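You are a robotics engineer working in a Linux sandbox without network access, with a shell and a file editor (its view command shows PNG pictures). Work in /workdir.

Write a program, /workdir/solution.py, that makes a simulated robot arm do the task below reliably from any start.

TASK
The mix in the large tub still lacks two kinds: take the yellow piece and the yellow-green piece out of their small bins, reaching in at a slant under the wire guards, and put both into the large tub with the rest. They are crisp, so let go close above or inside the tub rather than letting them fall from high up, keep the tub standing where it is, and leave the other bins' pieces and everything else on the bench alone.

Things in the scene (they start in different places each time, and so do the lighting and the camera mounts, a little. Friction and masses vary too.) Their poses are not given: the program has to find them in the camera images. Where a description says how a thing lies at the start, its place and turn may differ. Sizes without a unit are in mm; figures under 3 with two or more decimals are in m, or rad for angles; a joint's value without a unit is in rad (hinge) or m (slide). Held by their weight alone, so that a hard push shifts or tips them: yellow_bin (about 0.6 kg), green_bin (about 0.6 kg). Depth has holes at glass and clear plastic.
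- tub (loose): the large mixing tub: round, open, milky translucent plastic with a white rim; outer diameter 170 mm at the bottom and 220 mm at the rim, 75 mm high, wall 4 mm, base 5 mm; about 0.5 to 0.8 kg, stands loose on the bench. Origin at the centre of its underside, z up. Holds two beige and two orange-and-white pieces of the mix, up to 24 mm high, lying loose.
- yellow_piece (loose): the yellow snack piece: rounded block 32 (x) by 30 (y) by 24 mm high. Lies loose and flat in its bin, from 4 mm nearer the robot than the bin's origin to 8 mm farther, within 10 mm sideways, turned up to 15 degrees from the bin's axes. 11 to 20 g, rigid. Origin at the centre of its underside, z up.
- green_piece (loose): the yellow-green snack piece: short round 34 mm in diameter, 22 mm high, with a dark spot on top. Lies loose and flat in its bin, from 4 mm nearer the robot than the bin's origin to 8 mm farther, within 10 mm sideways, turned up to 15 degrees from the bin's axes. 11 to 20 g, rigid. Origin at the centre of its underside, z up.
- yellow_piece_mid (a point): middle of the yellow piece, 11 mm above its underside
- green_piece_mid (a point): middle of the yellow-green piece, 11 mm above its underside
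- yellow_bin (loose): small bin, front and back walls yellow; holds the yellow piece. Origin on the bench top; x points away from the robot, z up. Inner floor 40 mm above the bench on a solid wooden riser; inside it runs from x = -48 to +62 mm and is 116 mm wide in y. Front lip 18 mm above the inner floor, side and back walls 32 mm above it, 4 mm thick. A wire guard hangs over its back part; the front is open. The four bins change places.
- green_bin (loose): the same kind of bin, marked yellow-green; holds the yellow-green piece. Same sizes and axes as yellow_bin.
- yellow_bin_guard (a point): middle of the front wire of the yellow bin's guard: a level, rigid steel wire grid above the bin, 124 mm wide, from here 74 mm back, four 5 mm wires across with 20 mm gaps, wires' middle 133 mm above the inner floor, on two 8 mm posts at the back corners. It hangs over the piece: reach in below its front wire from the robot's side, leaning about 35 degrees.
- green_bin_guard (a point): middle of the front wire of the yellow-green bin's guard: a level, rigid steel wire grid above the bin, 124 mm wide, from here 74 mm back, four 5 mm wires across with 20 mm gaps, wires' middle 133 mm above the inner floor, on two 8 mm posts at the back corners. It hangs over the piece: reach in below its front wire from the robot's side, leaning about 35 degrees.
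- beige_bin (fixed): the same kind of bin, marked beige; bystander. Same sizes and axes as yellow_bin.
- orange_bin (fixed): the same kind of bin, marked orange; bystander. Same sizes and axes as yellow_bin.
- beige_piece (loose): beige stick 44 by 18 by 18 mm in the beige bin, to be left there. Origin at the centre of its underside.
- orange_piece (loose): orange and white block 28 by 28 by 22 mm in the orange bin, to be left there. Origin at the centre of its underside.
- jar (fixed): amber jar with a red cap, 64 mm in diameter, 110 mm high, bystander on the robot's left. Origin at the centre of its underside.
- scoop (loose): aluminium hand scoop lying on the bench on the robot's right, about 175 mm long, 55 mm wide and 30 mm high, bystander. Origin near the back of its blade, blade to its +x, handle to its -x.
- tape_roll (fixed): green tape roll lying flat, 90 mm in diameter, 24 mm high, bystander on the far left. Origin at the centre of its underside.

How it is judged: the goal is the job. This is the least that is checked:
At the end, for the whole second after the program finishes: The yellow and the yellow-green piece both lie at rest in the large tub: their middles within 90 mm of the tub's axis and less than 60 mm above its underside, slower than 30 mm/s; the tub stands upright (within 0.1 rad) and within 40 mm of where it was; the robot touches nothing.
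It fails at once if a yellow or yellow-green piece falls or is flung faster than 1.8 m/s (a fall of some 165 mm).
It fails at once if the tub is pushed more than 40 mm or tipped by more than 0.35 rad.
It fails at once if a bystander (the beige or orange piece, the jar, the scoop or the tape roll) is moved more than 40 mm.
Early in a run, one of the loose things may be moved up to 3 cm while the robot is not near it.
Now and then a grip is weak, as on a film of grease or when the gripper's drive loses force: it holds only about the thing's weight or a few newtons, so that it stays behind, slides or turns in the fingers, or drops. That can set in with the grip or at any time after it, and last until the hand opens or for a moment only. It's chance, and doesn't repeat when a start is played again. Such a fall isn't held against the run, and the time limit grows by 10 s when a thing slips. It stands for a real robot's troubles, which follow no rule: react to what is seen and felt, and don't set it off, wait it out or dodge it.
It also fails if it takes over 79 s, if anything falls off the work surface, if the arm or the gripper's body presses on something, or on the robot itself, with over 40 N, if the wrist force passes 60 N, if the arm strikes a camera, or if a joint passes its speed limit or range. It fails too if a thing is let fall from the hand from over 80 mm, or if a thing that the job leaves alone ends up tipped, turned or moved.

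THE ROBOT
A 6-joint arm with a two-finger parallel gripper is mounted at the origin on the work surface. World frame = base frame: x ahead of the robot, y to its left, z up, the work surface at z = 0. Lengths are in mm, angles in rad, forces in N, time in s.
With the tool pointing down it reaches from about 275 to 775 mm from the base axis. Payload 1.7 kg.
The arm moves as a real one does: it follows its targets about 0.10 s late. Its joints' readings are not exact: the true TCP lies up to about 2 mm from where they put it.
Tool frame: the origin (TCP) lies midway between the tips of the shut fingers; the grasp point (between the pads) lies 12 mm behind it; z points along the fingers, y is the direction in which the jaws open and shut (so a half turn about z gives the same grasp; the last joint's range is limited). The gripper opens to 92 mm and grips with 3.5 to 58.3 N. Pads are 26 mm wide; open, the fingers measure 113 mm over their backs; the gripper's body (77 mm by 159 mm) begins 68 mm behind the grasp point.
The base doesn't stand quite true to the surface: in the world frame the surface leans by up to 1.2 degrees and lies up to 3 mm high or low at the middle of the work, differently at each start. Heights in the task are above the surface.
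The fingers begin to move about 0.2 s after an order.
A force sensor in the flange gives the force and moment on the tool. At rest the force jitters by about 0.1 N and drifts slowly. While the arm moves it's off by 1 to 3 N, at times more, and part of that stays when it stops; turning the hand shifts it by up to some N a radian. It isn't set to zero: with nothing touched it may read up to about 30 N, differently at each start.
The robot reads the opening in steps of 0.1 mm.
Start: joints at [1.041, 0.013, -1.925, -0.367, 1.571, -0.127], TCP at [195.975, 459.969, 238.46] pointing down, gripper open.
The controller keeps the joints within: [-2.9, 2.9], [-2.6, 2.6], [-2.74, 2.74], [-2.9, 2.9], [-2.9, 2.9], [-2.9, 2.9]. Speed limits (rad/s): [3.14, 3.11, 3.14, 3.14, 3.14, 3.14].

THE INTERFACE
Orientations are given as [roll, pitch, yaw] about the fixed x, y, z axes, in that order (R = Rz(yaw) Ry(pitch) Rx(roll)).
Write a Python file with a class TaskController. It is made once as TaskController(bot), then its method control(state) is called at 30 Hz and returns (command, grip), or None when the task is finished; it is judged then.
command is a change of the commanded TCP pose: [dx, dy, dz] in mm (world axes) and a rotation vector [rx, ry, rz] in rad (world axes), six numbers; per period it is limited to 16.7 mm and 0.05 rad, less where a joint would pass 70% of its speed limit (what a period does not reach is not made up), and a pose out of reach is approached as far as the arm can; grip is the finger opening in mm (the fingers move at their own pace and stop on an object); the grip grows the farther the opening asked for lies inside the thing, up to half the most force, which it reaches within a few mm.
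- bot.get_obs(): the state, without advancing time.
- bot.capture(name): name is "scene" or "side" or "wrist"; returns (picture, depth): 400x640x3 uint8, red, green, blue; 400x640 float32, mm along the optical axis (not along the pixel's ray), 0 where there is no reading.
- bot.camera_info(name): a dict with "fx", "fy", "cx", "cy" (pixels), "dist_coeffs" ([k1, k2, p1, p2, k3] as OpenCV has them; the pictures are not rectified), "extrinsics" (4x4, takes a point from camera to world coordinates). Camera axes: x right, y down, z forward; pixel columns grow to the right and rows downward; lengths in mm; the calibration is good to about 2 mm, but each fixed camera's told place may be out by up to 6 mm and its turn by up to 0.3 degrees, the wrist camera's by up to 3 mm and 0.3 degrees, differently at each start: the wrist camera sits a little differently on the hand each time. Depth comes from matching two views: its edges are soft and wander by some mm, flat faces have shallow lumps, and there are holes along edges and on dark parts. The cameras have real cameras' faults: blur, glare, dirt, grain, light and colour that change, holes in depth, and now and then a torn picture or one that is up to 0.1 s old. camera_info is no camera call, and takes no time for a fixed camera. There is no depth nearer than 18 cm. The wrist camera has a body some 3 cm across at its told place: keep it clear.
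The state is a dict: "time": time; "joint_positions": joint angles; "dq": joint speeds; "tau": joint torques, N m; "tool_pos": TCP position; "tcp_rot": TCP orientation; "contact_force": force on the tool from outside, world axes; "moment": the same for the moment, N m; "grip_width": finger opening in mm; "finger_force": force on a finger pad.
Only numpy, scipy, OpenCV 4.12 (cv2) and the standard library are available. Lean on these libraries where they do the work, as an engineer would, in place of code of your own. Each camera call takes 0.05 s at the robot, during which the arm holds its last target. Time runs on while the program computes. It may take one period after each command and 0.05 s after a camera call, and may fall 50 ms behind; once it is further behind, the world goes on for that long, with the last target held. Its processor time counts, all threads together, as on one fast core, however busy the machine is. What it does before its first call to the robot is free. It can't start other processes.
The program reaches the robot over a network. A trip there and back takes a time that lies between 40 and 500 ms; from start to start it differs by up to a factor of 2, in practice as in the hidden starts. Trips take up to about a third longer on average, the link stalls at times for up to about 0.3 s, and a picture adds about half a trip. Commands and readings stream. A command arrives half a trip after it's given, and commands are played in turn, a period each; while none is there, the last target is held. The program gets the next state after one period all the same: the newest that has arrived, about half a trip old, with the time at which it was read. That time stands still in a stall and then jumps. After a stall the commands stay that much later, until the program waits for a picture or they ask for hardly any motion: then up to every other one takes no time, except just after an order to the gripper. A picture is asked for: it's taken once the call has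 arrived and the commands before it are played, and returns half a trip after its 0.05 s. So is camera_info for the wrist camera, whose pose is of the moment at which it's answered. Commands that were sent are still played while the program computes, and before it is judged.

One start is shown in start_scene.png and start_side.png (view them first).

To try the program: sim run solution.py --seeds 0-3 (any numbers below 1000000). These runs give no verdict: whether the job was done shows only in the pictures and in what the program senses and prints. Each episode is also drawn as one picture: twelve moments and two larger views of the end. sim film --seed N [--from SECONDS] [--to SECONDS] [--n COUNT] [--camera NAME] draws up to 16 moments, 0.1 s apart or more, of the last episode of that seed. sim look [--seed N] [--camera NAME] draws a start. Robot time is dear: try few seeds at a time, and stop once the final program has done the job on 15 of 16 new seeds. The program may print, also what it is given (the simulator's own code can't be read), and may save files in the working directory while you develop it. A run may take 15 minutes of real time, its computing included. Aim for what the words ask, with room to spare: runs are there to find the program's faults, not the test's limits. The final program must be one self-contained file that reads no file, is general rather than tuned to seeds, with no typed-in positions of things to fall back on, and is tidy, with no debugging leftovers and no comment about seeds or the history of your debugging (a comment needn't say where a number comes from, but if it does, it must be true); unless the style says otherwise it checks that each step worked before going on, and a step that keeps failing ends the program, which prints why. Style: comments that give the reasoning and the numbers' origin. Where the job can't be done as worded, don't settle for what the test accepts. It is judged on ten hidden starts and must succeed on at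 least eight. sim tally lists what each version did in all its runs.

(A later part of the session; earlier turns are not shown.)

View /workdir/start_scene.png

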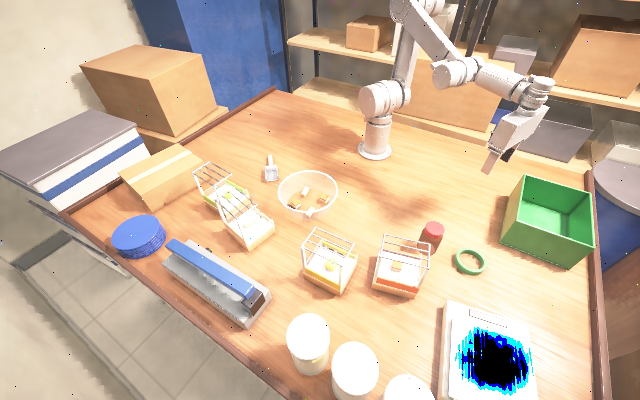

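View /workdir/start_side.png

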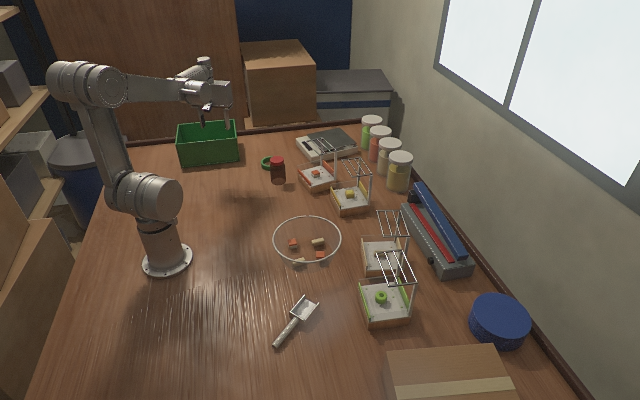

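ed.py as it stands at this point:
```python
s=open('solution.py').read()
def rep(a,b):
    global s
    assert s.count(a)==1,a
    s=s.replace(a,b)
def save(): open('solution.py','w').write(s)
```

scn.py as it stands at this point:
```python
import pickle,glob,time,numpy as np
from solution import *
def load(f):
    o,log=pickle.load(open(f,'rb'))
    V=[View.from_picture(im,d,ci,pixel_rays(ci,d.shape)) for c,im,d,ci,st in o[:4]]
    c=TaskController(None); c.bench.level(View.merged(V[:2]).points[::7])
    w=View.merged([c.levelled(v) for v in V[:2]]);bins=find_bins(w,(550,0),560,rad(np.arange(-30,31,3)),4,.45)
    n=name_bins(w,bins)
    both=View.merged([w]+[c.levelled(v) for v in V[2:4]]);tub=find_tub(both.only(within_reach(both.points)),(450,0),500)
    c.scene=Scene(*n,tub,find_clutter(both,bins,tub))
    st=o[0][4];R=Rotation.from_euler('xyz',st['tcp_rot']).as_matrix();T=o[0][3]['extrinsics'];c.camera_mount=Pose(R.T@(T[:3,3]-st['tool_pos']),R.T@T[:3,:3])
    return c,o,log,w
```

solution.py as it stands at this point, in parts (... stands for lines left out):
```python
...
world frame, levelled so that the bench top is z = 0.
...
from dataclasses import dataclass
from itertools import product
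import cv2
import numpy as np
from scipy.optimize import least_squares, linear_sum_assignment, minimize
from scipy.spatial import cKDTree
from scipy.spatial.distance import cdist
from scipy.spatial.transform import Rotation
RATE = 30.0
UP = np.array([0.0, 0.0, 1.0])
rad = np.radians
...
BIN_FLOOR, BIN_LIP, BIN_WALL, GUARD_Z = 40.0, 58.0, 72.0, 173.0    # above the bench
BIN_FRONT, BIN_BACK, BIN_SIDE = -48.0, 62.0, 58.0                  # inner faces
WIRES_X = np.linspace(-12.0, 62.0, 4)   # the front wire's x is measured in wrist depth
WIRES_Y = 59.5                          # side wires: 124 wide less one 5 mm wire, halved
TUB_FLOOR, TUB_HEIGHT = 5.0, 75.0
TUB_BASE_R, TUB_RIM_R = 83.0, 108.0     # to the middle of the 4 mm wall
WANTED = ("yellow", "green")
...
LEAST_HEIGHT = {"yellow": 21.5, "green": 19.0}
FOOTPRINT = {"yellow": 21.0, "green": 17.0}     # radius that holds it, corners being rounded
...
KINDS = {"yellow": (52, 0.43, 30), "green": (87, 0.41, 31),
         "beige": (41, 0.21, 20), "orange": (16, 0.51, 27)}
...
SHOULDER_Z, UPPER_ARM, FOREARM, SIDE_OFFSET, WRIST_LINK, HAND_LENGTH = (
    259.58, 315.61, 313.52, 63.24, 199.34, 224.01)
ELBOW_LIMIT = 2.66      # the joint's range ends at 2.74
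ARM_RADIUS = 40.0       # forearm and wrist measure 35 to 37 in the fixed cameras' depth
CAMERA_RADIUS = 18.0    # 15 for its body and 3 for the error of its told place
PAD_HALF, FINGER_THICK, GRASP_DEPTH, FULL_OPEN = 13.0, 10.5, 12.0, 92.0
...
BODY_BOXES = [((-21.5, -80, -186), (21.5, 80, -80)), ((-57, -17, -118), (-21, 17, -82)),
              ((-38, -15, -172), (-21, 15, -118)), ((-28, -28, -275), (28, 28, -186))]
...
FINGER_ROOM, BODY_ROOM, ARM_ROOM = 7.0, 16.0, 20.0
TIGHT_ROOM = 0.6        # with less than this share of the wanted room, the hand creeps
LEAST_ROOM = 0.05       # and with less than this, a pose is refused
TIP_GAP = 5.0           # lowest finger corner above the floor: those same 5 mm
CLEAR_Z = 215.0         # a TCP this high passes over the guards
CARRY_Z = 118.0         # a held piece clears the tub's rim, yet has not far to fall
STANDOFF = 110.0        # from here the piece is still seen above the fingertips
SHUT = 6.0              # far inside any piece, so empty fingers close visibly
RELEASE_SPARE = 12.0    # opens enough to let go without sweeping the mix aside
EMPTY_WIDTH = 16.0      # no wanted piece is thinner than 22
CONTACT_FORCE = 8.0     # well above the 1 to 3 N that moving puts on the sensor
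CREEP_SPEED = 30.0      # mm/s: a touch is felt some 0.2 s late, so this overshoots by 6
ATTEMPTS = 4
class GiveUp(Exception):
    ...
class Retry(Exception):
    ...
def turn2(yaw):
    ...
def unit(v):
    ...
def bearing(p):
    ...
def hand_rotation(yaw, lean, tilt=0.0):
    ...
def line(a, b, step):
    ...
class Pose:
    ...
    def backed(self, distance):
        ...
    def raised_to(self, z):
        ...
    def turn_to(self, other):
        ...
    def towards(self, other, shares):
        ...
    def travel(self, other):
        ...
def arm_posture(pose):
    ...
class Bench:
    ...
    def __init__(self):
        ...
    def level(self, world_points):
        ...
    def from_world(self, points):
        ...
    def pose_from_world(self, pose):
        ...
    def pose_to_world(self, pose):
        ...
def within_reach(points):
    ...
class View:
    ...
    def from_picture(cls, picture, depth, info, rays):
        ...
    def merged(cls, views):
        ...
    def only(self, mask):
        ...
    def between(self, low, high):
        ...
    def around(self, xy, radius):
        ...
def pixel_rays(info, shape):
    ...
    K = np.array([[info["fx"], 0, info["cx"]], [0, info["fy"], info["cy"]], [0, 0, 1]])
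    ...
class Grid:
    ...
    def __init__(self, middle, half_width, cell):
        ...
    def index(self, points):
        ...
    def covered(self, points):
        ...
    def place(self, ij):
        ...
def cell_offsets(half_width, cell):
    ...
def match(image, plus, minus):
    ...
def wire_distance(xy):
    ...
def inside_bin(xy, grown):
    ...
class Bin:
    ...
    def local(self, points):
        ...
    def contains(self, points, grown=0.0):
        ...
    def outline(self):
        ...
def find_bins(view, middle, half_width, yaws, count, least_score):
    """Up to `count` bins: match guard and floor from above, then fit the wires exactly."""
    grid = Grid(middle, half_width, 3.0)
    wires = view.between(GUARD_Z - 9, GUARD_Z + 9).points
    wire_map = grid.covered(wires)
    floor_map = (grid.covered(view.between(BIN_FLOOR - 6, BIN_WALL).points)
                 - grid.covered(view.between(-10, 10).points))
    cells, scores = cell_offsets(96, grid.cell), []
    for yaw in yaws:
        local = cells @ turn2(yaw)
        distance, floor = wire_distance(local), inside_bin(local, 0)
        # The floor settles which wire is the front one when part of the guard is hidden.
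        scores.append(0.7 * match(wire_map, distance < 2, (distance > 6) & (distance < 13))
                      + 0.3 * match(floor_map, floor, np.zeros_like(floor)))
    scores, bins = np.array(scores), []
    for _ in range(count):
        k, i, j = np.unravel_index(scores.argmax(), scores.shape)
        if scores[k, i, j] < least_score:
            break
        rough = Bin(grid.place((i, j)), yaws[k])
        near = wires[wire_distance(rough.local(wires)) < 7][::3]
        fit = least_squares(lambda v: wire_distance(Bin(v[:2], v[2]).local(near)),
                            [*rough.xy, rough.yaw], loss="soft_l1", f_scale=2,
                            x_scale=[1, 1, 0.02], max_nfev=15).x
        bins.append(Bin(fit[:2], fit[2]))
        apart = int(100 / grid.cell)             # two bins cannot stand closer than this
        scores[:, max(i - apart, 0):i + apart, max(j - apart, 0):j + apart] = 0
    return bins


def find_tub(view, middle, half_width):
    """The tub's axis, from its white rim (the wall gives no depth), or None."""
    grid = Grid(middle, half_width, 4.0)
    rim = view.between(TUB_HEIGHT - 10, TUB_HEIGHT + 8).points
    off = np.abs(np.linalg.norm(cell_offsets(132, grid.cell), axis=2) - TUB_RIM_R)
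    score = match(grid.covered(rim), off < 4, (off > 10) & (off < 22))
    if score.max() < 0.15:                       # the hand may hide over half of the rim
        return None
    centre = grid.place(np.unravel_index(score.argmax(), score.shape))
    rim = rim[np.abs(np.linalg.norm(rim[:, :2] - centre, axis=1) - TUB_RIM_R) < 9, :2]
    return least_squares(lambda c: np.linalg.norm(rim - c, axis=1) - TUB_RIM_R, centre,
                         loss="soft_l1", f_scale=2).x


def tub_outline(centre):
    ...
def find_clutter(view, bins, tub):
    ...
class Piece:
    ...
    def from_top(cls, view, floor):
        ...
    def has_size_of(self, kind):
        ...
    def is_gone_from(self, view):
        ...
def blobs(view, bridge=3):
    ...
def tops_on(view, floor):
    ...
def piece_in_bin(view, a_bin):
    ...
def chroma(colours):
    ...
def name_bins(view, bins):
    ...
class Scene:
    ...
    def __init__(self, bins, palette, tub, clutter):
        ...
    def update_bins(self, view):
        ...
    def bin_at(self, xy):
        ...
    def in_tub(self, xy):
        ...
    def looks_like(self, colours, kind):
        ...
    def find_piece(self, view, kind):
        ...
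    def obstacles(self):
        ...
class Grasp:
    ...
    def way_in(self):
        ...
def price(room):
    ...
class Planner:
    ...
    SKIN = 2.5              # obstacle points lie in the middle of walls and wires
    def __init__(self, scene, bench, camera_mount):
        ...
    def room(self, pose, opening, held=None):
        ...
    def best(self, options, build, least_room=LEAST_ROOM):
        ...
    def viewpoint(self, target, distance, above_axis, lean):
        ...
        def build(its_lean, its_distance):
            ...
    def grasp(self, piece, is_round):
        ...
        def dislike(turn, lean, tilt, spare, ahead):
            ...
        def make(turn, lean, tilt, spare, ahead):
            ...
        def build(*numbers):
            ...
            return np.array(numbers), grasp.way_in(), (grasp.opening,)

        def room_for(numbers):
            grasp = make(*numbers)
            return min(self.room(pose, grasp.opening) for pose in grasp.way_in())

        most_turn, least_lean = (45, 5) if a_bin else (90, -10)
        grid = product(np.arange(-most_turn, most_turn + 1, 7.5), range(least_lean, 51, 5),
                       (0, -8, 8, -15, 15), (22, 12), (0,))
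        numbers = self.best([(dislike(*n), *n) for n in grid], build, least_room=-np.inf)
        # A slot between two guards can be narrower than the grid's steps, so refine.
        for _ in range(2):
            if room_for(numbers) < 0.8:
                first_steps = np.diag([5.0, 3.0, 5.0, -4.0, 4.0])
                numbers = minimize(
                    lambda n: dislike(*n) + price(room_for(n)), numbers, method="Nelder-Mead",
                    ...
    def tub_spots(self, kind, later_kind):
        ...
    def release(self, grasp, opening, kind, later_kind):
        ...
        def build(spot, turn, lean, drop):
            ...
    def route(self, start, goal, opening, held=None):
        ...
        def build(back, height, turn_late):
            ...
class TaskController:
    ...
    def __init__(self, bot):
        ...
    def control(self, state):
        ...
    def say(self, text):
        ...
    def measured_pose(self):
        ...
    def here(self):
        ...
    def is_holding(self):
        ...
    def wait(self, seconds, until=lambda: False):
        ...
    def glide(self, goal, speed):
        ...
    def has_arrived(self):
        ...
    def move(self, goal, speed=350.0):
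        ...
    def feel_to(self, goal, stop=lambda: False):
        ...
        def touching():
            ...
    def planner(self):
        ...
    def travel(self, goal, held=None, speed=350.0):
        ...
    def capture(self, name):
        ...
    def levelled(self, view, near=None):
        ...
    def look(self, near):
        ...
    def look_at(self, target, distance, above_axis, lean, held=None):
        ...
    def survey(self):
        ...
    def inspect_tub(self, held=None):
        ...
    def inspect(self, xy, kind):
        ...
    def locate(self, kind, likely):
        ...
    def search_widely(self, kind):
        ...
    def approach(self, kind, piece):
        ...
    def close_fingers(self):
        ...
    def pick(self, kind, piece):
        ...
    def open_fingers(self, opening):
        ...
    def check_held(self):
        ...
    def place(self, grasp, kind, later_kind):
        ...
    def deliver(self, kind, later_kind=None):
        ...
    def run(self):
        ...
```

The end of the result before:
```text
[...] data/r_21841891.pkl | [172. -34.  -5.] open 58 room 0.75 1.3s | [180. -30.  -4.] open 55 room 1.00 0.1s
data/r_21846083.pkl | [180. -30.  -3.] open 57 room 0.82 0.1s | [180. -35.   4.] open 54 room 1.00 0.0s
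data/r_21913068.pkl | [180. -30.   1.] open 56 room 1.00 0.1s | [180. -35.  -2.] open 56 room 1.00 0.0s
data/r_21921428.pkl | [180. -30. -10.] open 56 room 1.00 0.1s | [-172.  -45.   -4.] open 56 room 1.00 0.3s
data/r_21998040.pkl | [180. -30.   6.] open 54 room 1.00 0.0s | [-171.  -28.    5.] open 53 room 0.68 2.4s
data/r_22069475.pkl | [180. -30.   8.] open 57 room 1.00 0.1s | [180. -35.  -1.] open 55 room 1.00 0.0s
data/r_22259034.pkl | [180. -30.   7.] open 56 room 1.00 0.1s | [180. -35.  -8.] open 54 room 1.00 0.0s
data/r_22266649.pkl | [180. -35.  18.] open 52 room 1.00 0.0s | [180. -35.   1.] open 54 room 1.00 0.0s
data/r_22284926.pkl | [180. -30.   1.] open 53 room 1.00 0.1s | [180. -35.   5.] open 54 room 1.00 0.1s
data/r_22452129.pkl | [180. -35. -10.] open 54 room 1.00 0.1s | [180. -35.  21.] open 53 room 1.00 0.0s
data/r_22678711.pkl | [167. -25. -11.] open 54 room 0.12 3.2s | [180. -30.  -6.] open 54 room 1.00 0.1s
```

```bash
cd /workdir; python3 - <<'E'
from ed import *
rep('''        grid = product(np.arange(-most_turn, most_turn + 1, 7.5), range(least_lean, 51, 5),
                       (0, -8, 8, -15, 15), (22, 12), (0,))
''','''        turns = np.arange(-most_turn, most_turn + 1, 7.5)
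        turns = turns[np.abs(square + rad(turns)) <= np.pi / 2]     # spares the last joint's range
        grid = product(turns, range(least_lean, 51, 5), (0, -8, 8, -15, 15), (22, 12), (0,))
''')
save()
E
python3 mkdev.py; sim run dev.py --seeds 103;  sim tally | tail -2; sim run dev.py --seeds 18; sim tally | tail -2
```

```text
seed 103: ran (53.49 s, 2.28 s of it while the program computed)
  peaks (forces smoothed over 0.04 s; joint_speed as a share of its limit): {'wrist_N': 2.43, 'joint_speed': 0.5}
  printed:
      4.0 s  bins {'beige': ([679.0, 43.0], 1), 'green': ([680.0, 207.0], -6), 'yellow': ([692.0, -134.0], -7), 'orange': ([548.0, -184.0], 1)} tub [469.  93.]
       tub [-1. -0.]
       bins {'yellow': ([0.0, 0.0], 0), 'green': ([-1.0, 2.0], 0)}
       see green ([679.7, 202.3], [32.7, 31.5], 58, 22.5, [201.0, 230.0, 129.0], [1.0, -7.0])
       grasp p [685.6 201.7  51.5] rpy [180. -30.  -6.] open 55 room 1.00 cpu 0.07
     13.3 s  closed w 33.3 f 29.2 dF [ 0.1 -0.3  0.2]
     14.4 s  green piece: it slipped from the fingers
       bins {'yellow': ([0.0, 0.0], 0), 'green': ([-0.0, -0.0], 0)}
       see green ([677.3, 199.6], [33.4, 31.4], 41, 22.5, [199.0, 228.0, 127.0], [-1.0, -10.0])
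       grasp p [683.7 197.1  52.5] rpy [180. -35. -21.] open 55 room 1.00 cpu 0.05
     20.4 s  closed w 33.1 f 29.2 dF [-0.4 -0.2  0.6]
       release rel [ 6.6 -6.3 24. ] rpy [180. -25. -19.] room 0.97 cpu 0.18
       tub [ 1. -0.]
       see green ([469.9, 88.2], [32.7, 30.2], 90, 22.8, [199.0, 231.0, 123.0], [-196.0, -142.0])
     29.0 s  the green piece lies in the tub
       bins {'yellow': ([0.0, -0.0], 0), 'green': ([0.0, 0.0], 0)}
       see yellow ([695.2, -138.5], [32.4, 31.7], 0, 24.9, [225.0, 210.0, 128.0], [3.0, -4.0])
       grasp p [ 701.4 -142.5   58.6] rpy [167. -26. -11.] open 57 room 0.12 cpu 3.08
       route [[556.0, -142.0, 272.0], [661.0, -109.0, 155.0]] 0.02
     40.7 s  closed w 33.3 f 26.1 dF [-0.4 -0.5 -0.6]
       release rel [23.7 46.2 31.6] rpy [180. -25.  11.] room 0.90 cpu 0.05
       route [[662.0, -110.0, 153.0], [494.0, 139.0, 118.0]] 0.1
       tub [ 0. -1.]
       see yellow ([488.3, 138.0], [33.1, 32.1], 29, 24.9, [242.0, 228.0, 129.0], [-237.0, 244.0])
     51.8 s  the yellow piece lies in the tub
     51.8 s  done: both pieces were seen in the tub
    data/r_22998502.pkl
seed 103 drawn, picture: /workdir/pics/film_23_103.png
1 run
version 9, dev.py: 1 runs, on seeds 103; peak wrist force 2 N, highest fall 2 mm, largest shift of a thing to be left alone 0 mm
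The program as it stands hasn't run.
seed 18: ran (39.39 s, 2.08 s of it while the program computed)
  peaks (forces smoothed over 0.04 s; joint_speed as a share of its limit): {'wrist_N': 1.75, 'joint_speed': 0.48}
  printed:
      4.1 s  bins {'orange': ([542.0, 108.0], 4), 'green': ([711.0, 29.0], -4), 'yellow': ([674.0, -176.0], 2), 'beige': ([604.0, 347.0], 4)} tub [437. -85.]
       tub [ 0. -1.]
       bins {'yellow': ([-0.0, -2.0], 0), 'green': ([-1.0, -2.0], 0)}
       see yellow ([675.1, -174.4], [32.9, 31.8], 4, 25.1, [131.0, 127.0, 95.0], [1.0, 3.0])
       grasp p [ 681.1 -174.    51.5] rpy [180. -30.   4.] open 54 room 1.00 cpu 0.04
     12.5 s  closed w 30.0 f 29.0 dF [-0.6 -0.3  0.1]
       release rel [ 5.8 -1.1 22.4] rpy [180. -25. -11.] room 0.87 cpu 0.05
       tub [ 0. -0.]
       see yellow ([439.9, -86.4], [30.1, 31.6], 79, 25.0, [131.0, 120.0, 64.0], [-231.0, 99.0])
     21.3 s  the yellow piece lies in the tub
       bins {'yellow': ([-1.0, 3.0], 0), 'green': ([-1.0, 3.0], 0)}
       see green ([708.6, 38.0], [32.8, 31.2], 39, 22.8, [87.0, 105.0, 55.0], [-2.0, 8.0])
       grasp p [712.1  40.2  56.4] rpy [-171.  -28.    5.] open 54 room 0.64 cpu 2.82
     28.7 s  closed w 31.9 f 28.9 dF [ 0.1 -0.6  0.2]
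       release rel [-27.  -38.6  36.3] rpy [180. -18. -11.] room 1.00 cpu 0.35
       route [[662.0, 18.0, 153.0], [411.0, -125.0, 118.0]] 0.04
       tub [0. 0.]
       see green ([406.9, -125.9], [32.6, 29.0], 79, 22.9, [116.0, 141.0, 68.0], [-293.0, -174.0])
     37.8 s  the green piece lies in the tub
     37.8 s  done: both pieces were seen in the tub
    data/r_23065363.pkl
seed 18 drawn, picture: /workdir/pics/film_24_18.png
1 run
version 9, dev.py: 2 runs, on seeds 18,103; peak wrist force 2 N, highest fall 7 mm, largest shift of a thing to be left alone 0 mm
The program as it stands hasn't run.
```

```bash
cd /workdir; cat > sc.py <<'E'
from scn import *
import solution,inspect
solution.SC=[]
exec(inspect.getsource(find_bins).replace("        if scores[k, i, j] < least","        SC.append(round(float(scores[k,i,j]),2))\n        if scores[k, i, j] < least"),solution.__dict__)
exec(inspect.getsource(find_tub).replace("    if score.max() <","    SC.append(round(float(score.max()),2))\n    if score.max() <"),solution.__dict__)
for f in sorted(glob.glob('data/r_*')):
    c,o,log,w=load(f);solution.SC.clear();solution.find_bins(w,(550,0),560,rad(np.arange(-30,31,3)),5,0.0);a=list(solution.SC);solution.SC.clear()
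    T=[]
    for n,im,d,ci,st in o[4:]:
        v=c.levelled(View.from_picture(im,d,ci,pixel_rays(ci,d.shape)));p=st['tool_pos']
        if np.linalg.norm(p[:2]-c.scene.tub)<90: solution.find_tub(v,c.scene.tub,180);T.append(solution.SC.pop())
        elif p[2]>200: c.scene.update_bins(v);solution.SC[-2:]=[tuple(solution.SC[-2:])]
    print(a,solution.SC,T)
E
python3 sc.py; sed -n '/^    def planner/,$p' solution.py; python3 -m pyflakes solution.py; awk 'length>100{print FNR" long"}' solution.py
```

```text
[0.96, 0.92, 0.91, 0.9, 0.16] [(0.94, 0.5), (0.53, 0.95)] [0.97, 0.63, 0.95, 0.61, 0.96]
[0.96, 0.93, 0.91, 0.89, 0.16] [(0.93, 0.21), (0.94, 0.17), (0.38, 0.93)] [0.96, 0.62, 0.96, 0.51, 0.96]
[0.95, 0.93, 0.93, 0.9, 0.17] [(0.89, 0.92), (0.93, 0.94)] [0.95, 0.63, 0.98, 0.52, 0.98]
[0.97, 0.95, 0.91, 0.85, 0.17] [(0.08, 0.93), (0.93, 0.05)] [0.98, 0.62, 0.96, 0.6, 0.98]
[0.94, 0.94, 0.92, 0.89, 0.17] [(0.01, 0.88), (0.94, 0.0)] [0.96, 0.59, 0.94, 0.65, 0.92]
[0.96, 0.93, 0.91, 0.91, 0.16] [(0.93, 0.27), (0.72, 0.92)] [0.94, 0.62, 0.94, 0.49, 0.95]
[0.95, 0.95, 0.93, 0.93, 0.17] [(0.92, 0.78), (0.76, 0.93)] [0.91, 0.64, 0.89, 0.65, 0.92]
[0.97, 0.95, 0.91, 0.91, 0.16] [(0.92, 0.93), (0.93, 0.91)] [0.95, 0.61, 0.91, 0.63, 0.92]
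[0.95, 0.95, 0.94, 0.83, 0.17] [(0.0, 0.92), (0.0, 0.53), (0.0, 0.0), (0.92, 0.02), (0.61, 0.02)] [0.98, 0.69, 0.66, 0.95, 0.5, 0.95]
[0.95, 0.94, 0.94, 0.94, 0.17] [(0.25, 0.89), (0.1, 0.58), (0.0, 0.15), (0.93, 0.07), (0.54, 0.23)] [0.95, 0.69, 0.66, 0.95, 0.56, 0.95]
[0.95, 0.95, 0.94, 0.89, 0.16] [(0.05, 0.92), (0.0, 0.68), (0.0, 0.38), (0.0, 0.0), (0.91, 0.0), (0.63, 0.01)] [0.92, 0.7, 0.64, 0.94, 0.54, 0.88]
[0.97, 0.96, 0.91, 0.9, 0.18] [(0.71, 0.94), (0.91, 0.74)] [0.97, 0.65, 0.96, 0.42, 0.97]
[0.95, 0.94, 0.91, 0.91, 0.17] [(0.9, 0.13)] [0.99]
[0.95, 0.94, 0.91, 0.91, 0.17] [(0.12, 0.94), (0.15, 0.95), (0.92, 0.15)] [0.99, 0.62, 0.95, 0.49, 0.93]
[0.95, 0.95, 0.93, 0.93, 0.17] [(0.92, 0.77), (0.75, 0.93)] [0.92, 0.62, 0.91, 0.66, 0.93]
    def planner(self):
        return Planner(self.scene, self.bench, self.camera_mount)

    def travel(self, goal, held=None, speed=350.0):
        opening = max(self.grip, self.state["grip_width"])
        stops = self.planner().route(self.here(), goal, opening, held)
        if stops is None:
            raise GiveUp("there is no clear way for the arm")
        for stop in stops[:-1]:
            yield from self.glide(stop, speed)
        yield from self.move(goal, speed)

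    # ---- Looking ----

    def capture(self, name):
        """A view in the world frame."""
        picture, depth = self.bot.capture(name)
        info = self.bot.camera_info(name)
        if name not in self.rays:
            self.rays[name] = pixel_rays(info, depth.shape)
        if name == "wrist" and self.camera_mount is None:
            hand, T = self.measured_pose(), np.asarray(info["extrinsics"])
            self.camera_mount = Pose(hand.R.T @ (T[:3, 3] - hand.p), hand.R.T @ T[:3, :3])
        return View.from_picture(picture, depth, info, self.rays[name])

    def levelled(self, view, near=None):
        """The view in the bench frame, with the bench as this picture shows it at z = 0.

        A close wrist view (`near` a place) also corrects the frame's own height, since
        it tells best how high the hand is above the bench there.
        """
        view = View(self.bench.from_world(view.points), view.colours, view.flat)
        view = view.between(-15, CLEAR_Z)
        top = (view if near is None else view.around(near, 220)).between(-10, 10).points
        top = top[within_reach(top)]
        if len(top) > 2000:
            rise = np.median(top[:, 2])
            view.points[:, 2] -= rise
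            if near is not None:
                self.bench.origin = self.bench.origin + rise * UP
        return view

    def look(self, near):
        yield from self.wait(0.1)                # a picture may be 0.1 s old
        return self.levelled(self.capture("wrist"), near)

    def look_at(self, target, distance, above_axis, lean, held=None):
        pose = self.planner().viewpoint(target, distance, above_axis, lean)
        if pose is None:
            raise GiveUp("no viewpoint is within reach")
        yield from self.travel(pose, held)
        return (yield from self.look(target[:2]))

    def survey(self):
        """Look over the outer half of the reach from high up, until all is found."""
        views = []
        for x, y in ((455, 150), (455, -170), (400, 0), (520, 0)):
            yield from self.move(Pose(np.array([x, y, 440.0]), hand_rotation(0, rad(22))), 420)
            yield from self.wait(0.1)
            views.append(self.capture("wrist"))
            if len(views) < 2:                   # left and right together cover the width
                continue
            self.bench.level(View.merged(views).points[::7])
            wrist = View.merged([self.levelled(view) for view in views])
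            bins = find_bins(wrist, (550, 0), 560, rad(np.arange(-30, 31, 3)), 4, 0.45)
            named = name_bins(wrist, bins) if len(bins) == 4 else None
            fixed = View.merged([self.levelled(self.capture(name)) for name in ("scene", "side")])
            both = View.merged([wrist, fixed])
            tub = find_tub(both.only(within_reach(both.points)), (450, 0), 500)
            if named and tub is not None:
                self.scene = Scene(*named, tub, find_clutter(both, bins, tub))
                return
        raise GiveUp("the tub and four bins with a piece each were not all found")

    def inspect_tub(self, held=None):
        """Look straight down into the tub: where it stands and what lies in it."""
        scene = self.scene
        for distance in (420, 450, 480):
            view = yield from self.look_at(np.r_[scene.tub, TUB_FLOOR], distance,
                                           rad(12), rad(5), held)
            centre = find_tub(view, scene.tub, 180)
            if centre is not None:
                tops = tops_on(view, 0.0).around(centre, TUB_BASE_R)
                patches = [patch.points[::3] for patch in blobs(tops)]
                scene.tub, scene.mix = centre, np.vstack(patches + [np.empty((0, 3))])
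                return view
        raise GiveUp("the tub is no longer to be seen")

    def inspect(self, xy, kind):
        """Look at a place from close by; a bin from the front, below its guard."""
        in_bin = self.scene.bin_at(xy) is not None
        view = yield from self.look_at(np.r_[xy, BIN_FLOOR * in_bin + 12], 385,
                                       rad(5), rad(30 if in_bin else 10))
        self.scene.update_bins(view)
        return self.scene.find_piece(view, kind)

    def locate(self, kind, likely):
        """Find a piece: where it is likely to be, else in its bin, the tub, or far about."""
        home = self.scene.bins[kind].xy
        for xy in (likely, home, self.scene.tub):
            piece = yield from self.inspect(xy, kind)
            if piece:
                break
        else:
            piece = yield from self.search_widely(kind)
        if not self.scene.in_tub(piece.xy) and np.linalg.norm(piece.xy - xy) > 45:
            piece = yield from self.inspect(piece.xy, kind)     # edge views are less exact
        if piece is None:
            raise Retry("it was lost from sight")
        return piece

    def search_widely(self, kind):
        for radius, angle in ((560, 0.4), (560, -0.4), (330, -0.5), (330, 0.5)):
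            target = np.r_[turn2(angle) @ (radius, 0), 0]
            view = yield from self.look_at(target, 620, rad(10), rad(5))
            piece = self.scene.find_piece(view, kind)
            if piece:
                return piece
        raise GiveUp(f"the {kind} piece is nowhere to be seen")

    # ---- The job ----

    def approach(self, kind, piece):
        """Stand off from the piece, and see that it still lies where the plan has it."""
        is_round = kind == "green" and piece.top - piece.floor < 28     # not on its side
        grasp = self.planner().grasp(piece, is_round)
        if grasp is None:
            raise Retry("there is no room for the hand round it")
        self.grip = grasp.opening
        yield from self.travel(grasp.pose.backed(STANDOFF))
        if piece.is_gone_from((yield from self.look(piece.xy))):
            raise Retry("it has moved")
        return grasp

    def close_fingers(self):
        """Grip, and feel that the grip is firm: on a piece the force rises to some 29 N."""
        self.grip = SHUT
        yield from self.wait(1.5, lambda: self.state["finger_force"] > 15 or not self.is_holding())
        yield from self.wait(0.15)
        return self.is_holding() and self.state["finger_force"] > 8

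    def pick(self, kind, piece):
        grasp = yield from self.approach(kind, piece)
        # At 160 mm/s the hand strays up to 3 mm from a straight line: too much for a tight way.
        speed = 50 if grasp.is_tight else 160
        if not grasp.is_tight:
            yield from self.move(grasp.pose.backed(25), speed)
        for _ in range(3):
            push = yield from self.feel_to(grasp.pose)
            if push is None:
                break
            self.say("touched something on the way in; giving way by 3 mm")
            grasp.pose = Pose(grasp.pose.p + 3 * push, grasp.pose.R)
            grasp.corners = grasp.corners - 3 * push @ grasp.pose.R
        gripped = push is None and (yield from self.close_fingers())
        if not gripped:
            yield from self.open_fingers(grasp.opening)
        way_out = (CARRY_Z - grasp.pose.p[2]) / -grasp.pose.R[2, 2]
        yield from self.move(grasp.pose.backed(way_out), speed)
        if not gripped:
            raise Retry("the fingers got no firm grip" if push is None else "the way in is blocked")
        return grasp

    def open_fingers(self, opening):
        self.grip = opening
        if not (yield from self.wait(2.0, lambda: self.state["grip_width"] > opening - 2)):
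            self.say("the fingers did not open fully")

    def check_held(self):
        if not self.is_holding():
            raise Retry("it slipped from the fingers")

    def place(self, grasp, kind, later_kind):
        scene = self.scene
        for _ in range(3):
            self.check_held()
            opening = self.state["grip_width"] + RELEASE_SPARE
            release = self.planner().release(grasp, opening, kind, later_kind)
            if release is None:
                raise GiveUp("there is no room for the hand in the tub")
            hover = release.raised_to(CARRY_Z)
            yield from self.travel(hover, grasp.corners, 280)
            self.check_held()
            centre = find_tub((yield from self.look(scene.tub)), scene.tub, 180)
            if centre is not None and np.linalg.norm(centre - scene.tub) < 6:
                break
            yield from self.inspect_tub(grasp.corners)          # it was moved meanwhile
        else:
            raise GiveUp("the tub does not show in the same place twice")
        self.check_held()
        width = self.state["grip_width"]
        yield from self.move(release.raised_to(release.p[2] + 22), 160)
        # A touch means that the piece hangs lower than planned and is already down. Fingers
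        # that close further mean that it has fallen out, and they must not press on it.
        yield from self.feel_to(release, lambda: self.state["grip_width"] < width - 5)
        yield from self.open_fingers(max(width, self.state["grip_width"]) + RELEASE_SPARE)
        yield from self.wait(0.15)               # let it settle before the fingers rise
        yield from self.move(hover, 200)

    def deliver(self, kind, later_kind=None):
        """Bring one piece into the tub, from wherever an attempt before has left it."""
        scene = self.scene
        likely = scene.bins[kind].xy
        for _ in range(ATTEMPTS):
            try:
                self.grip, self.last_held_at = FULL_OPEN, None
                piece = yield from self.locate(kind, likely)
                likely = piece.xy
                if not scene.in_tub(piece.xy):
                    grasp = yield from self.pick(kind, piece)
                    yield from self.place(grasp, kind, later_kind)
                view = yield from self.inspect_tub()
                piece = scene.find_piece(view, kind)
                if piece is None or not scene.in_tub(piece.xy):
                    raise Retry("it is not seen in the tub")
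                self.say(f"the {kind} piece lies in the tub")
                return
            except Retry as reason:
                self.say(f"{kind} piece: {reason}")
                likely = likely if self.last_held_at is None else self.last_held_at
        raise GiveUp(f"{ATTEMPTS} attempts at the {kind} piece failed")

    def run(self):
        yield from self.survey()
        yield from self.inspect_tub()
        # The nearer bin goes first, so that it is freshly measured when the arm reaches past it.
        first, second = sorted(WANTED, key=lambda kind: self.scene.bins[kind].xy[0])
        yield from self.deliver(first, second)
        yield from self.deliver(second)
```

```bash
cd /workdir; python3 - <<'E'
from ed import *
rep('''        if not (yield from self.wait(2.0, lambda: self.state["grip_width"] > opening - 2)):
            self.say("the fingers did not open fully")
''','''        yield from self.wait(2.0, lambda: self.state["grip_width"] > opening - 2)
        # A neighbouring piece may stop them short; a third of the spare is enough to let go.
        if self.state["grip_width"] < opening - RELEASE_SPARE * 2 / 3:
            raise GiveUp("the fingers do not open")
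''')
save()
E
sim run solution.py --seeds 200-207; sim tally | tail -2
```

```text
seed 200: ran (39.34 s, 0.52 s of it while the program computed)
  peaks (forces smoothed over 0.04 s; joint_speed as a share of its limit): {'wrist_N': 1.91, 'joint_speed': 0.49}
  printed:
     22.7 s  the green piece lies in the tub
     37.7 s  the yellow piece lies in the tub
     37.7 s  done: both pieces were seen in the tub
seed 201: ran (45.08 s, 2.39 s of it while the program computed)
  peaks (forces smoothed over 0.04 s; joint_speed as a share of its limit): {'wrist_N': 2.14, 'joint_speed': 0.48}
  printed:
     21.8 s  the yellow piece lies in the tub
     43.6 s  the green piece lies in the tub
     43.6 s  done: both pieces were seen in the tub
seed 202: ran (38.9 s, 1.1 s of it while the program computed)
  peaks (forces smoothed over 0.04 s; joint_speed as a share of its limit): {'wrist_N': 2.51, 'joint_speed': 0.5}
  printed:
     21.8 s  the green piece lies in the tub
     37.4 s  the yellow piece lies in the tub
     37.4 s  done: both pieces were seen in the tub
seed 203: ran (37.27 s, 1.17 s of it while the program computed)
  peaks (forces smoothed over 0.04 s; joint_speed as a share of its limit): {'wrist_N': 1.87, 'joint_speed': 0.49}
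  printed:
     20.9 s  the yellow piece lies in the tub
     35.7 s  the green piece lies in the tub
     35.7 s  done: both pieces were seen in the tub
seed 204: ran (38.08 s, 1.01 s of it while the program computed)
  peaks (forces smoothed over 0.04 s; joint_speed as a share of its limit): {'wrist_N': 1.81, 'joint_speed': 0.49}
  printed:
     21.6 s  the yellow piece lies in the tub
     36.5 s  the green piece lies in the tub
     36.5 s  done: both pieces were seen in the tub
seed 205: ran (39.4 s, 0.71 s of it while the program computed)
  peaks (forces smoothed over 0.04 s; joint_speed as a share of its limit): {'wrist_N': 2.03, 'joint_speed': 0.5}
  printed:
     22.1 s  the green piece lies in the tub
     37.9 s  the yellow piece lies in the tub
     37.9 s  done: both pieces were seen in the tub
seed 206: ran (40.5 s, 0.51 s of it while the program computed)
  peaks (forces smoothed over 0.04 s; joint_speed as a share of its limit): {'wrist_N': 2.74, 'joint_speed': 0.48}
  printed:
     24.2 s  the green piece lies in the tub
     38.9 s  the yellow piece lies in the tub
     38.9 s  done: both pieces were seen in the tub
seed 207: ran (40.03 s, 0.62 s of it while the program computed)
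  peaks (forces smoothed over 0.04 s; joint_speed as a share of its limit): {'wrist_N': 1.76, 'joint_speed': 0.5}
  printed:
     21.4 s  the green piece lies in the tub
     38.5 s  the yellow piece lies in the tub
     38.5 s  done: both pieces were seen in the tub
seed 200 drawn, picture: /workdir/pics/film_32_200.png
seed 201 drawn, picture: /workdir/pics/film_32_201.png
seed 202 drawn, picture: /workdir/pics/film_32_202.png
seed 203 drawn, picture: /workdir/pics/film_32_203.png
seed 204 drawn, picture: /workdir/pics/film_32_204.png
seed 205 drawn, picture: /workdir/pics/film_32_205.png
seed 206 drawn, picture: /workdir/pics/film_32_206.png
seed 207 drawn, picture: /workdir/pics/film_32_207.png
8 run
version 9, dev.py: 2 runs, on seeds 18,103; peak wrist force 2 N, highest fall 7 mm, largest shift of a thing to be left alone 0 mm
version 10, solution.py as it stands: 8 runs, on seeds 200-207; peak wrist force 3 N, highest fall 10 mm, largest shift of a thing to be left alone 0 mm
```

```bash
cd /workdir; sim run solution.py --seeds 208-215; sim tally | tail -1; python3 - <<'E'
import cv2,glob,numpy as np
T=[]
for s in range(200,216):
    im=cv2.imread(sorted(glob.glob(f'pics/film_*_{s}.png'))[-1])
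    a=np.hstack([cv2.resize(im[675:945,165:435],(225,225)),cv2.resize(im[800:1060,830:1090],(225,225))]);cv2.putText(a,str(s),(3,18),0,.6,(255,255,255),2);T.append(a)
cv2.imwrite('a.png',np.vstack([np.hstack(T[i:i+4]) for i in range(0,16,4)]))
E
```

View /workdir/a.png

```text
seed 208: ran (38.5 s, 1.05 s of it while the program computed)
  peaks (forces smoothed over 0.04 s; joint_speed as a share of its limit): {'wrist_N': 2.0, 'joint_speed': 0.5}
  printed:
     21.8 s  the yellow piece lies in the tub
     37.0 s  the green piece lies in the tub
     37.0 s  done: both pieces were seen in the tub
seed 209: ran (39.32 s, 1.06 s of it while the program computed)
  peaks (forces smoothed over 0.04 s; joint_speed as a share of its limit): {'wrist_N': 1.6, 'joint_speed': 0.49}
  printed:
     22.4 s  the yellow piece lies in the tub
     37.7 s  the green piece lies in the tub
     37.7 s  done: both pieces were seen in the tub
seed 210: ran (38.11 s, 0.47 s of it while the program computed)
  peaks (forces smoothed over 0.04 s; joint_speed as a share of its limit): {'wrist_N': 2.09, 'joint_speed': 0.5}
  printed:
     21.7 s  the green piece lies in the tub
     36.5 s  the yellow piece lies in the tub
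     36.5 s  done: both pieces were seen in the tub
seed 211: ran (48.08 s, 1.05 s of it while the program computed)
  peaks (forces smoothed over 0.04 s; joint_speed as a share of its limit): {'wrist_N': 1.96, 'joint_speed': 0.48}
  printed:
     14.7 s  yellow piece: it slipped from the fingers
     29.9 s  the yellow piece lies in the tub
     46.5 s  the green piece lies in the tub
     46.5 s  done: both pieces were seen in the tub
seed 212: ran (40.74 s, 1.05 s of it while the program computed)
  peaks (forces smoothed over 0.04 s; joint_speed as a share of its limit): {'wrist_N': 1.71, 'joint_speed': 0.5}
  printed:
     22.6 s  the yellow piece lies in the tub
     39.1 s  the green piece lies in the tub
     39.1 s  done: both pieces were seen in the tub
seed 213: ran (40.34 s, 1.23 s of it while the program computed)
  peaks (forces smoothed over 0.04 s; joint_speed as a share of its limit): {'wrist_N': 1.72, 'joint_speed': 0.5}
  printed:
     23.3 s  the yellow piece lies in the tub
     38.7 s  the green piece lies in the tub
     38.7 s  done: both pieces were seen in the tub
seed 214: ran (37.83 s, 0.85 s of it while the program computed)
  peaks (forces smoothed over 0.04 s; joint_speed as a share of its limit): {'wrist_N': 1.8, 'joint_speed': 0.5}
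  printed:
     21.3 s  the yellow piece lies in the tub
     36.3 s  the green piece lies in the tub
     36.3 s  done: both pieces were seen in the tub
seed 215: ran (39.36 s, 0.62 s of it while the program computed)
  peaks (forces smoothed over 0.04 s; joint_speed as a share of its limit): {'wrist_N': 2.09, 'joint_speed': 0.49}
  printed:
     23.1 s  the green piece lies in the tub
     37.8 s  the yellow piece lies in the tub
     37.8 s  done: both pieces were seen in the tub
seed 208 drawn, picture: /workdir/pics/film_40_208.png
seed 209 drawn, picture: /workdir/pics/film_40_209.png
seed 210 drawn, picture: /workdir/pics/film_40_210.png
seed 211 drawn, picture: /workdir/pics/film_40_211.png
seed 212 drawn, picture: /workdir/pics/film_40_212.png
seed 213 drawn, picture: /workdir/pics/film_40_213.png
seed 214 drawn, picture: /workdir/pics/film_40_214.png
seed 215 drawn, picture: /workdir/pics/film_40_215.png
8 run
version 10, solution.py as it stands: 16 runs, on seeds 200-215; peak wrist force 3 N, highest fall 10 mm, largest shift of a thing to be left alone 0 mm
```

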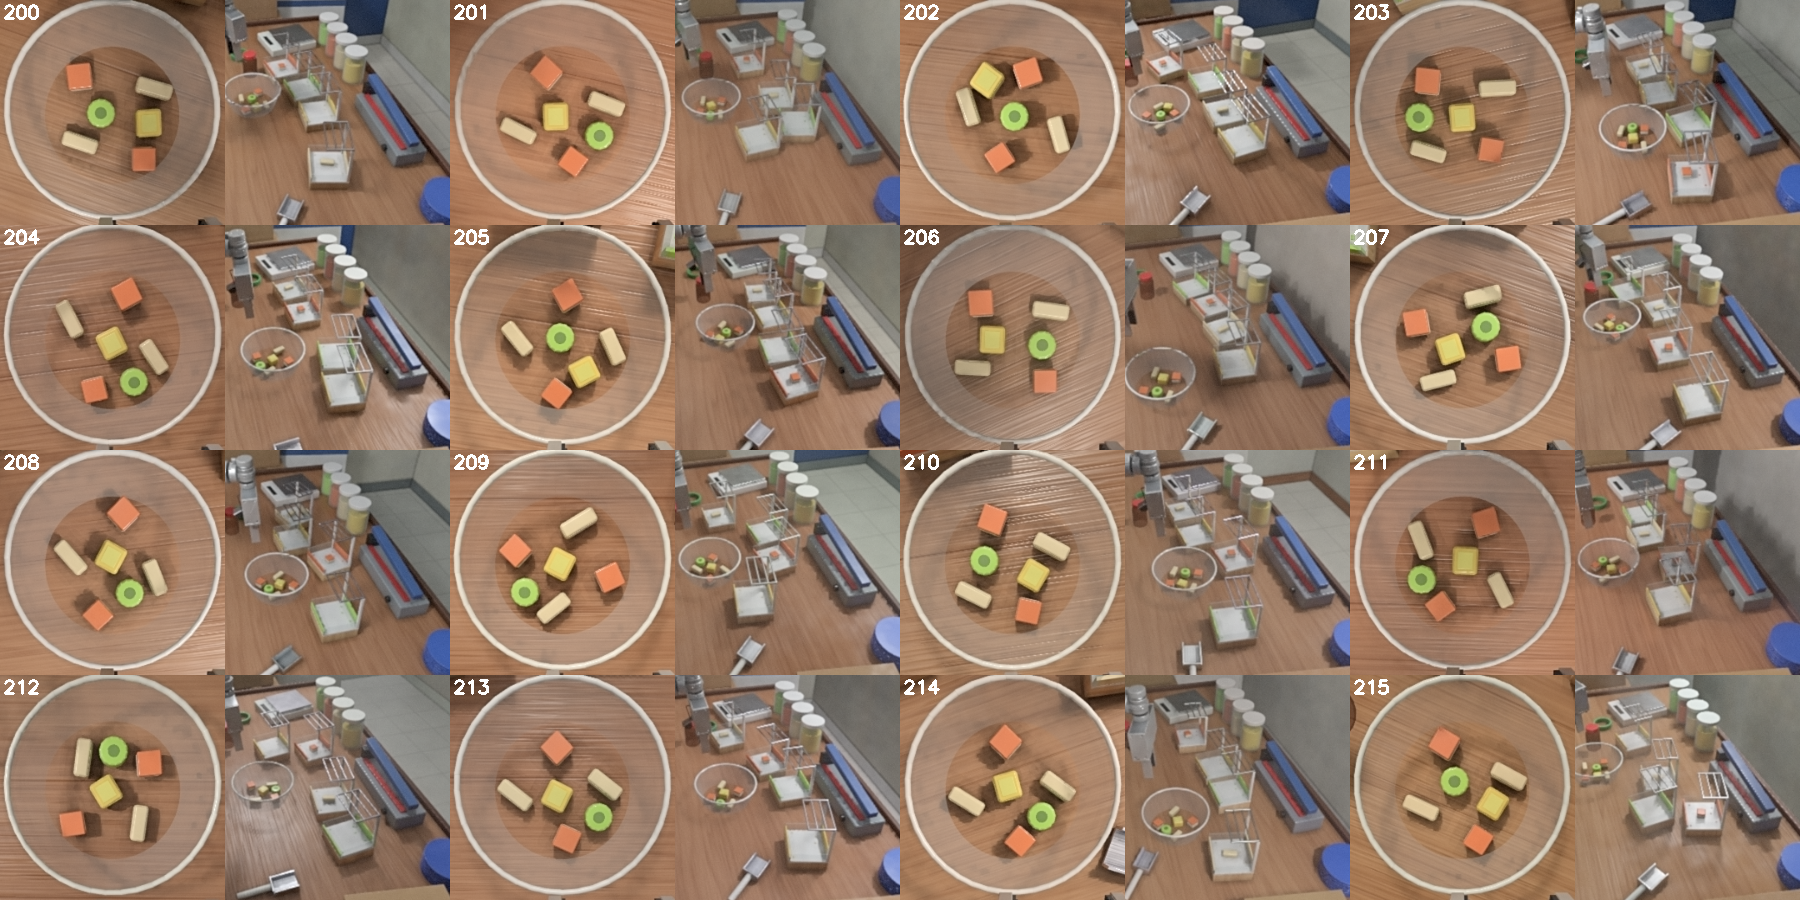

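```bash
cd /workdir; mkdir -p scratch; for f in *.py *.txt a.png b.png data; do [ $f != solution.py ] && mv $f scratch/; done; rm -rf __pycache__; ls; sim tally | tail -1
```

```text
pics
scratch
solution.py
start_scene.png
start_side.png
version 10, solution.py as it stands: 16 runs, on seeds 200-215; peak wrist force 3 N, highest fall 10 mm, largest shift of a thing to be left alone 0 mm
```

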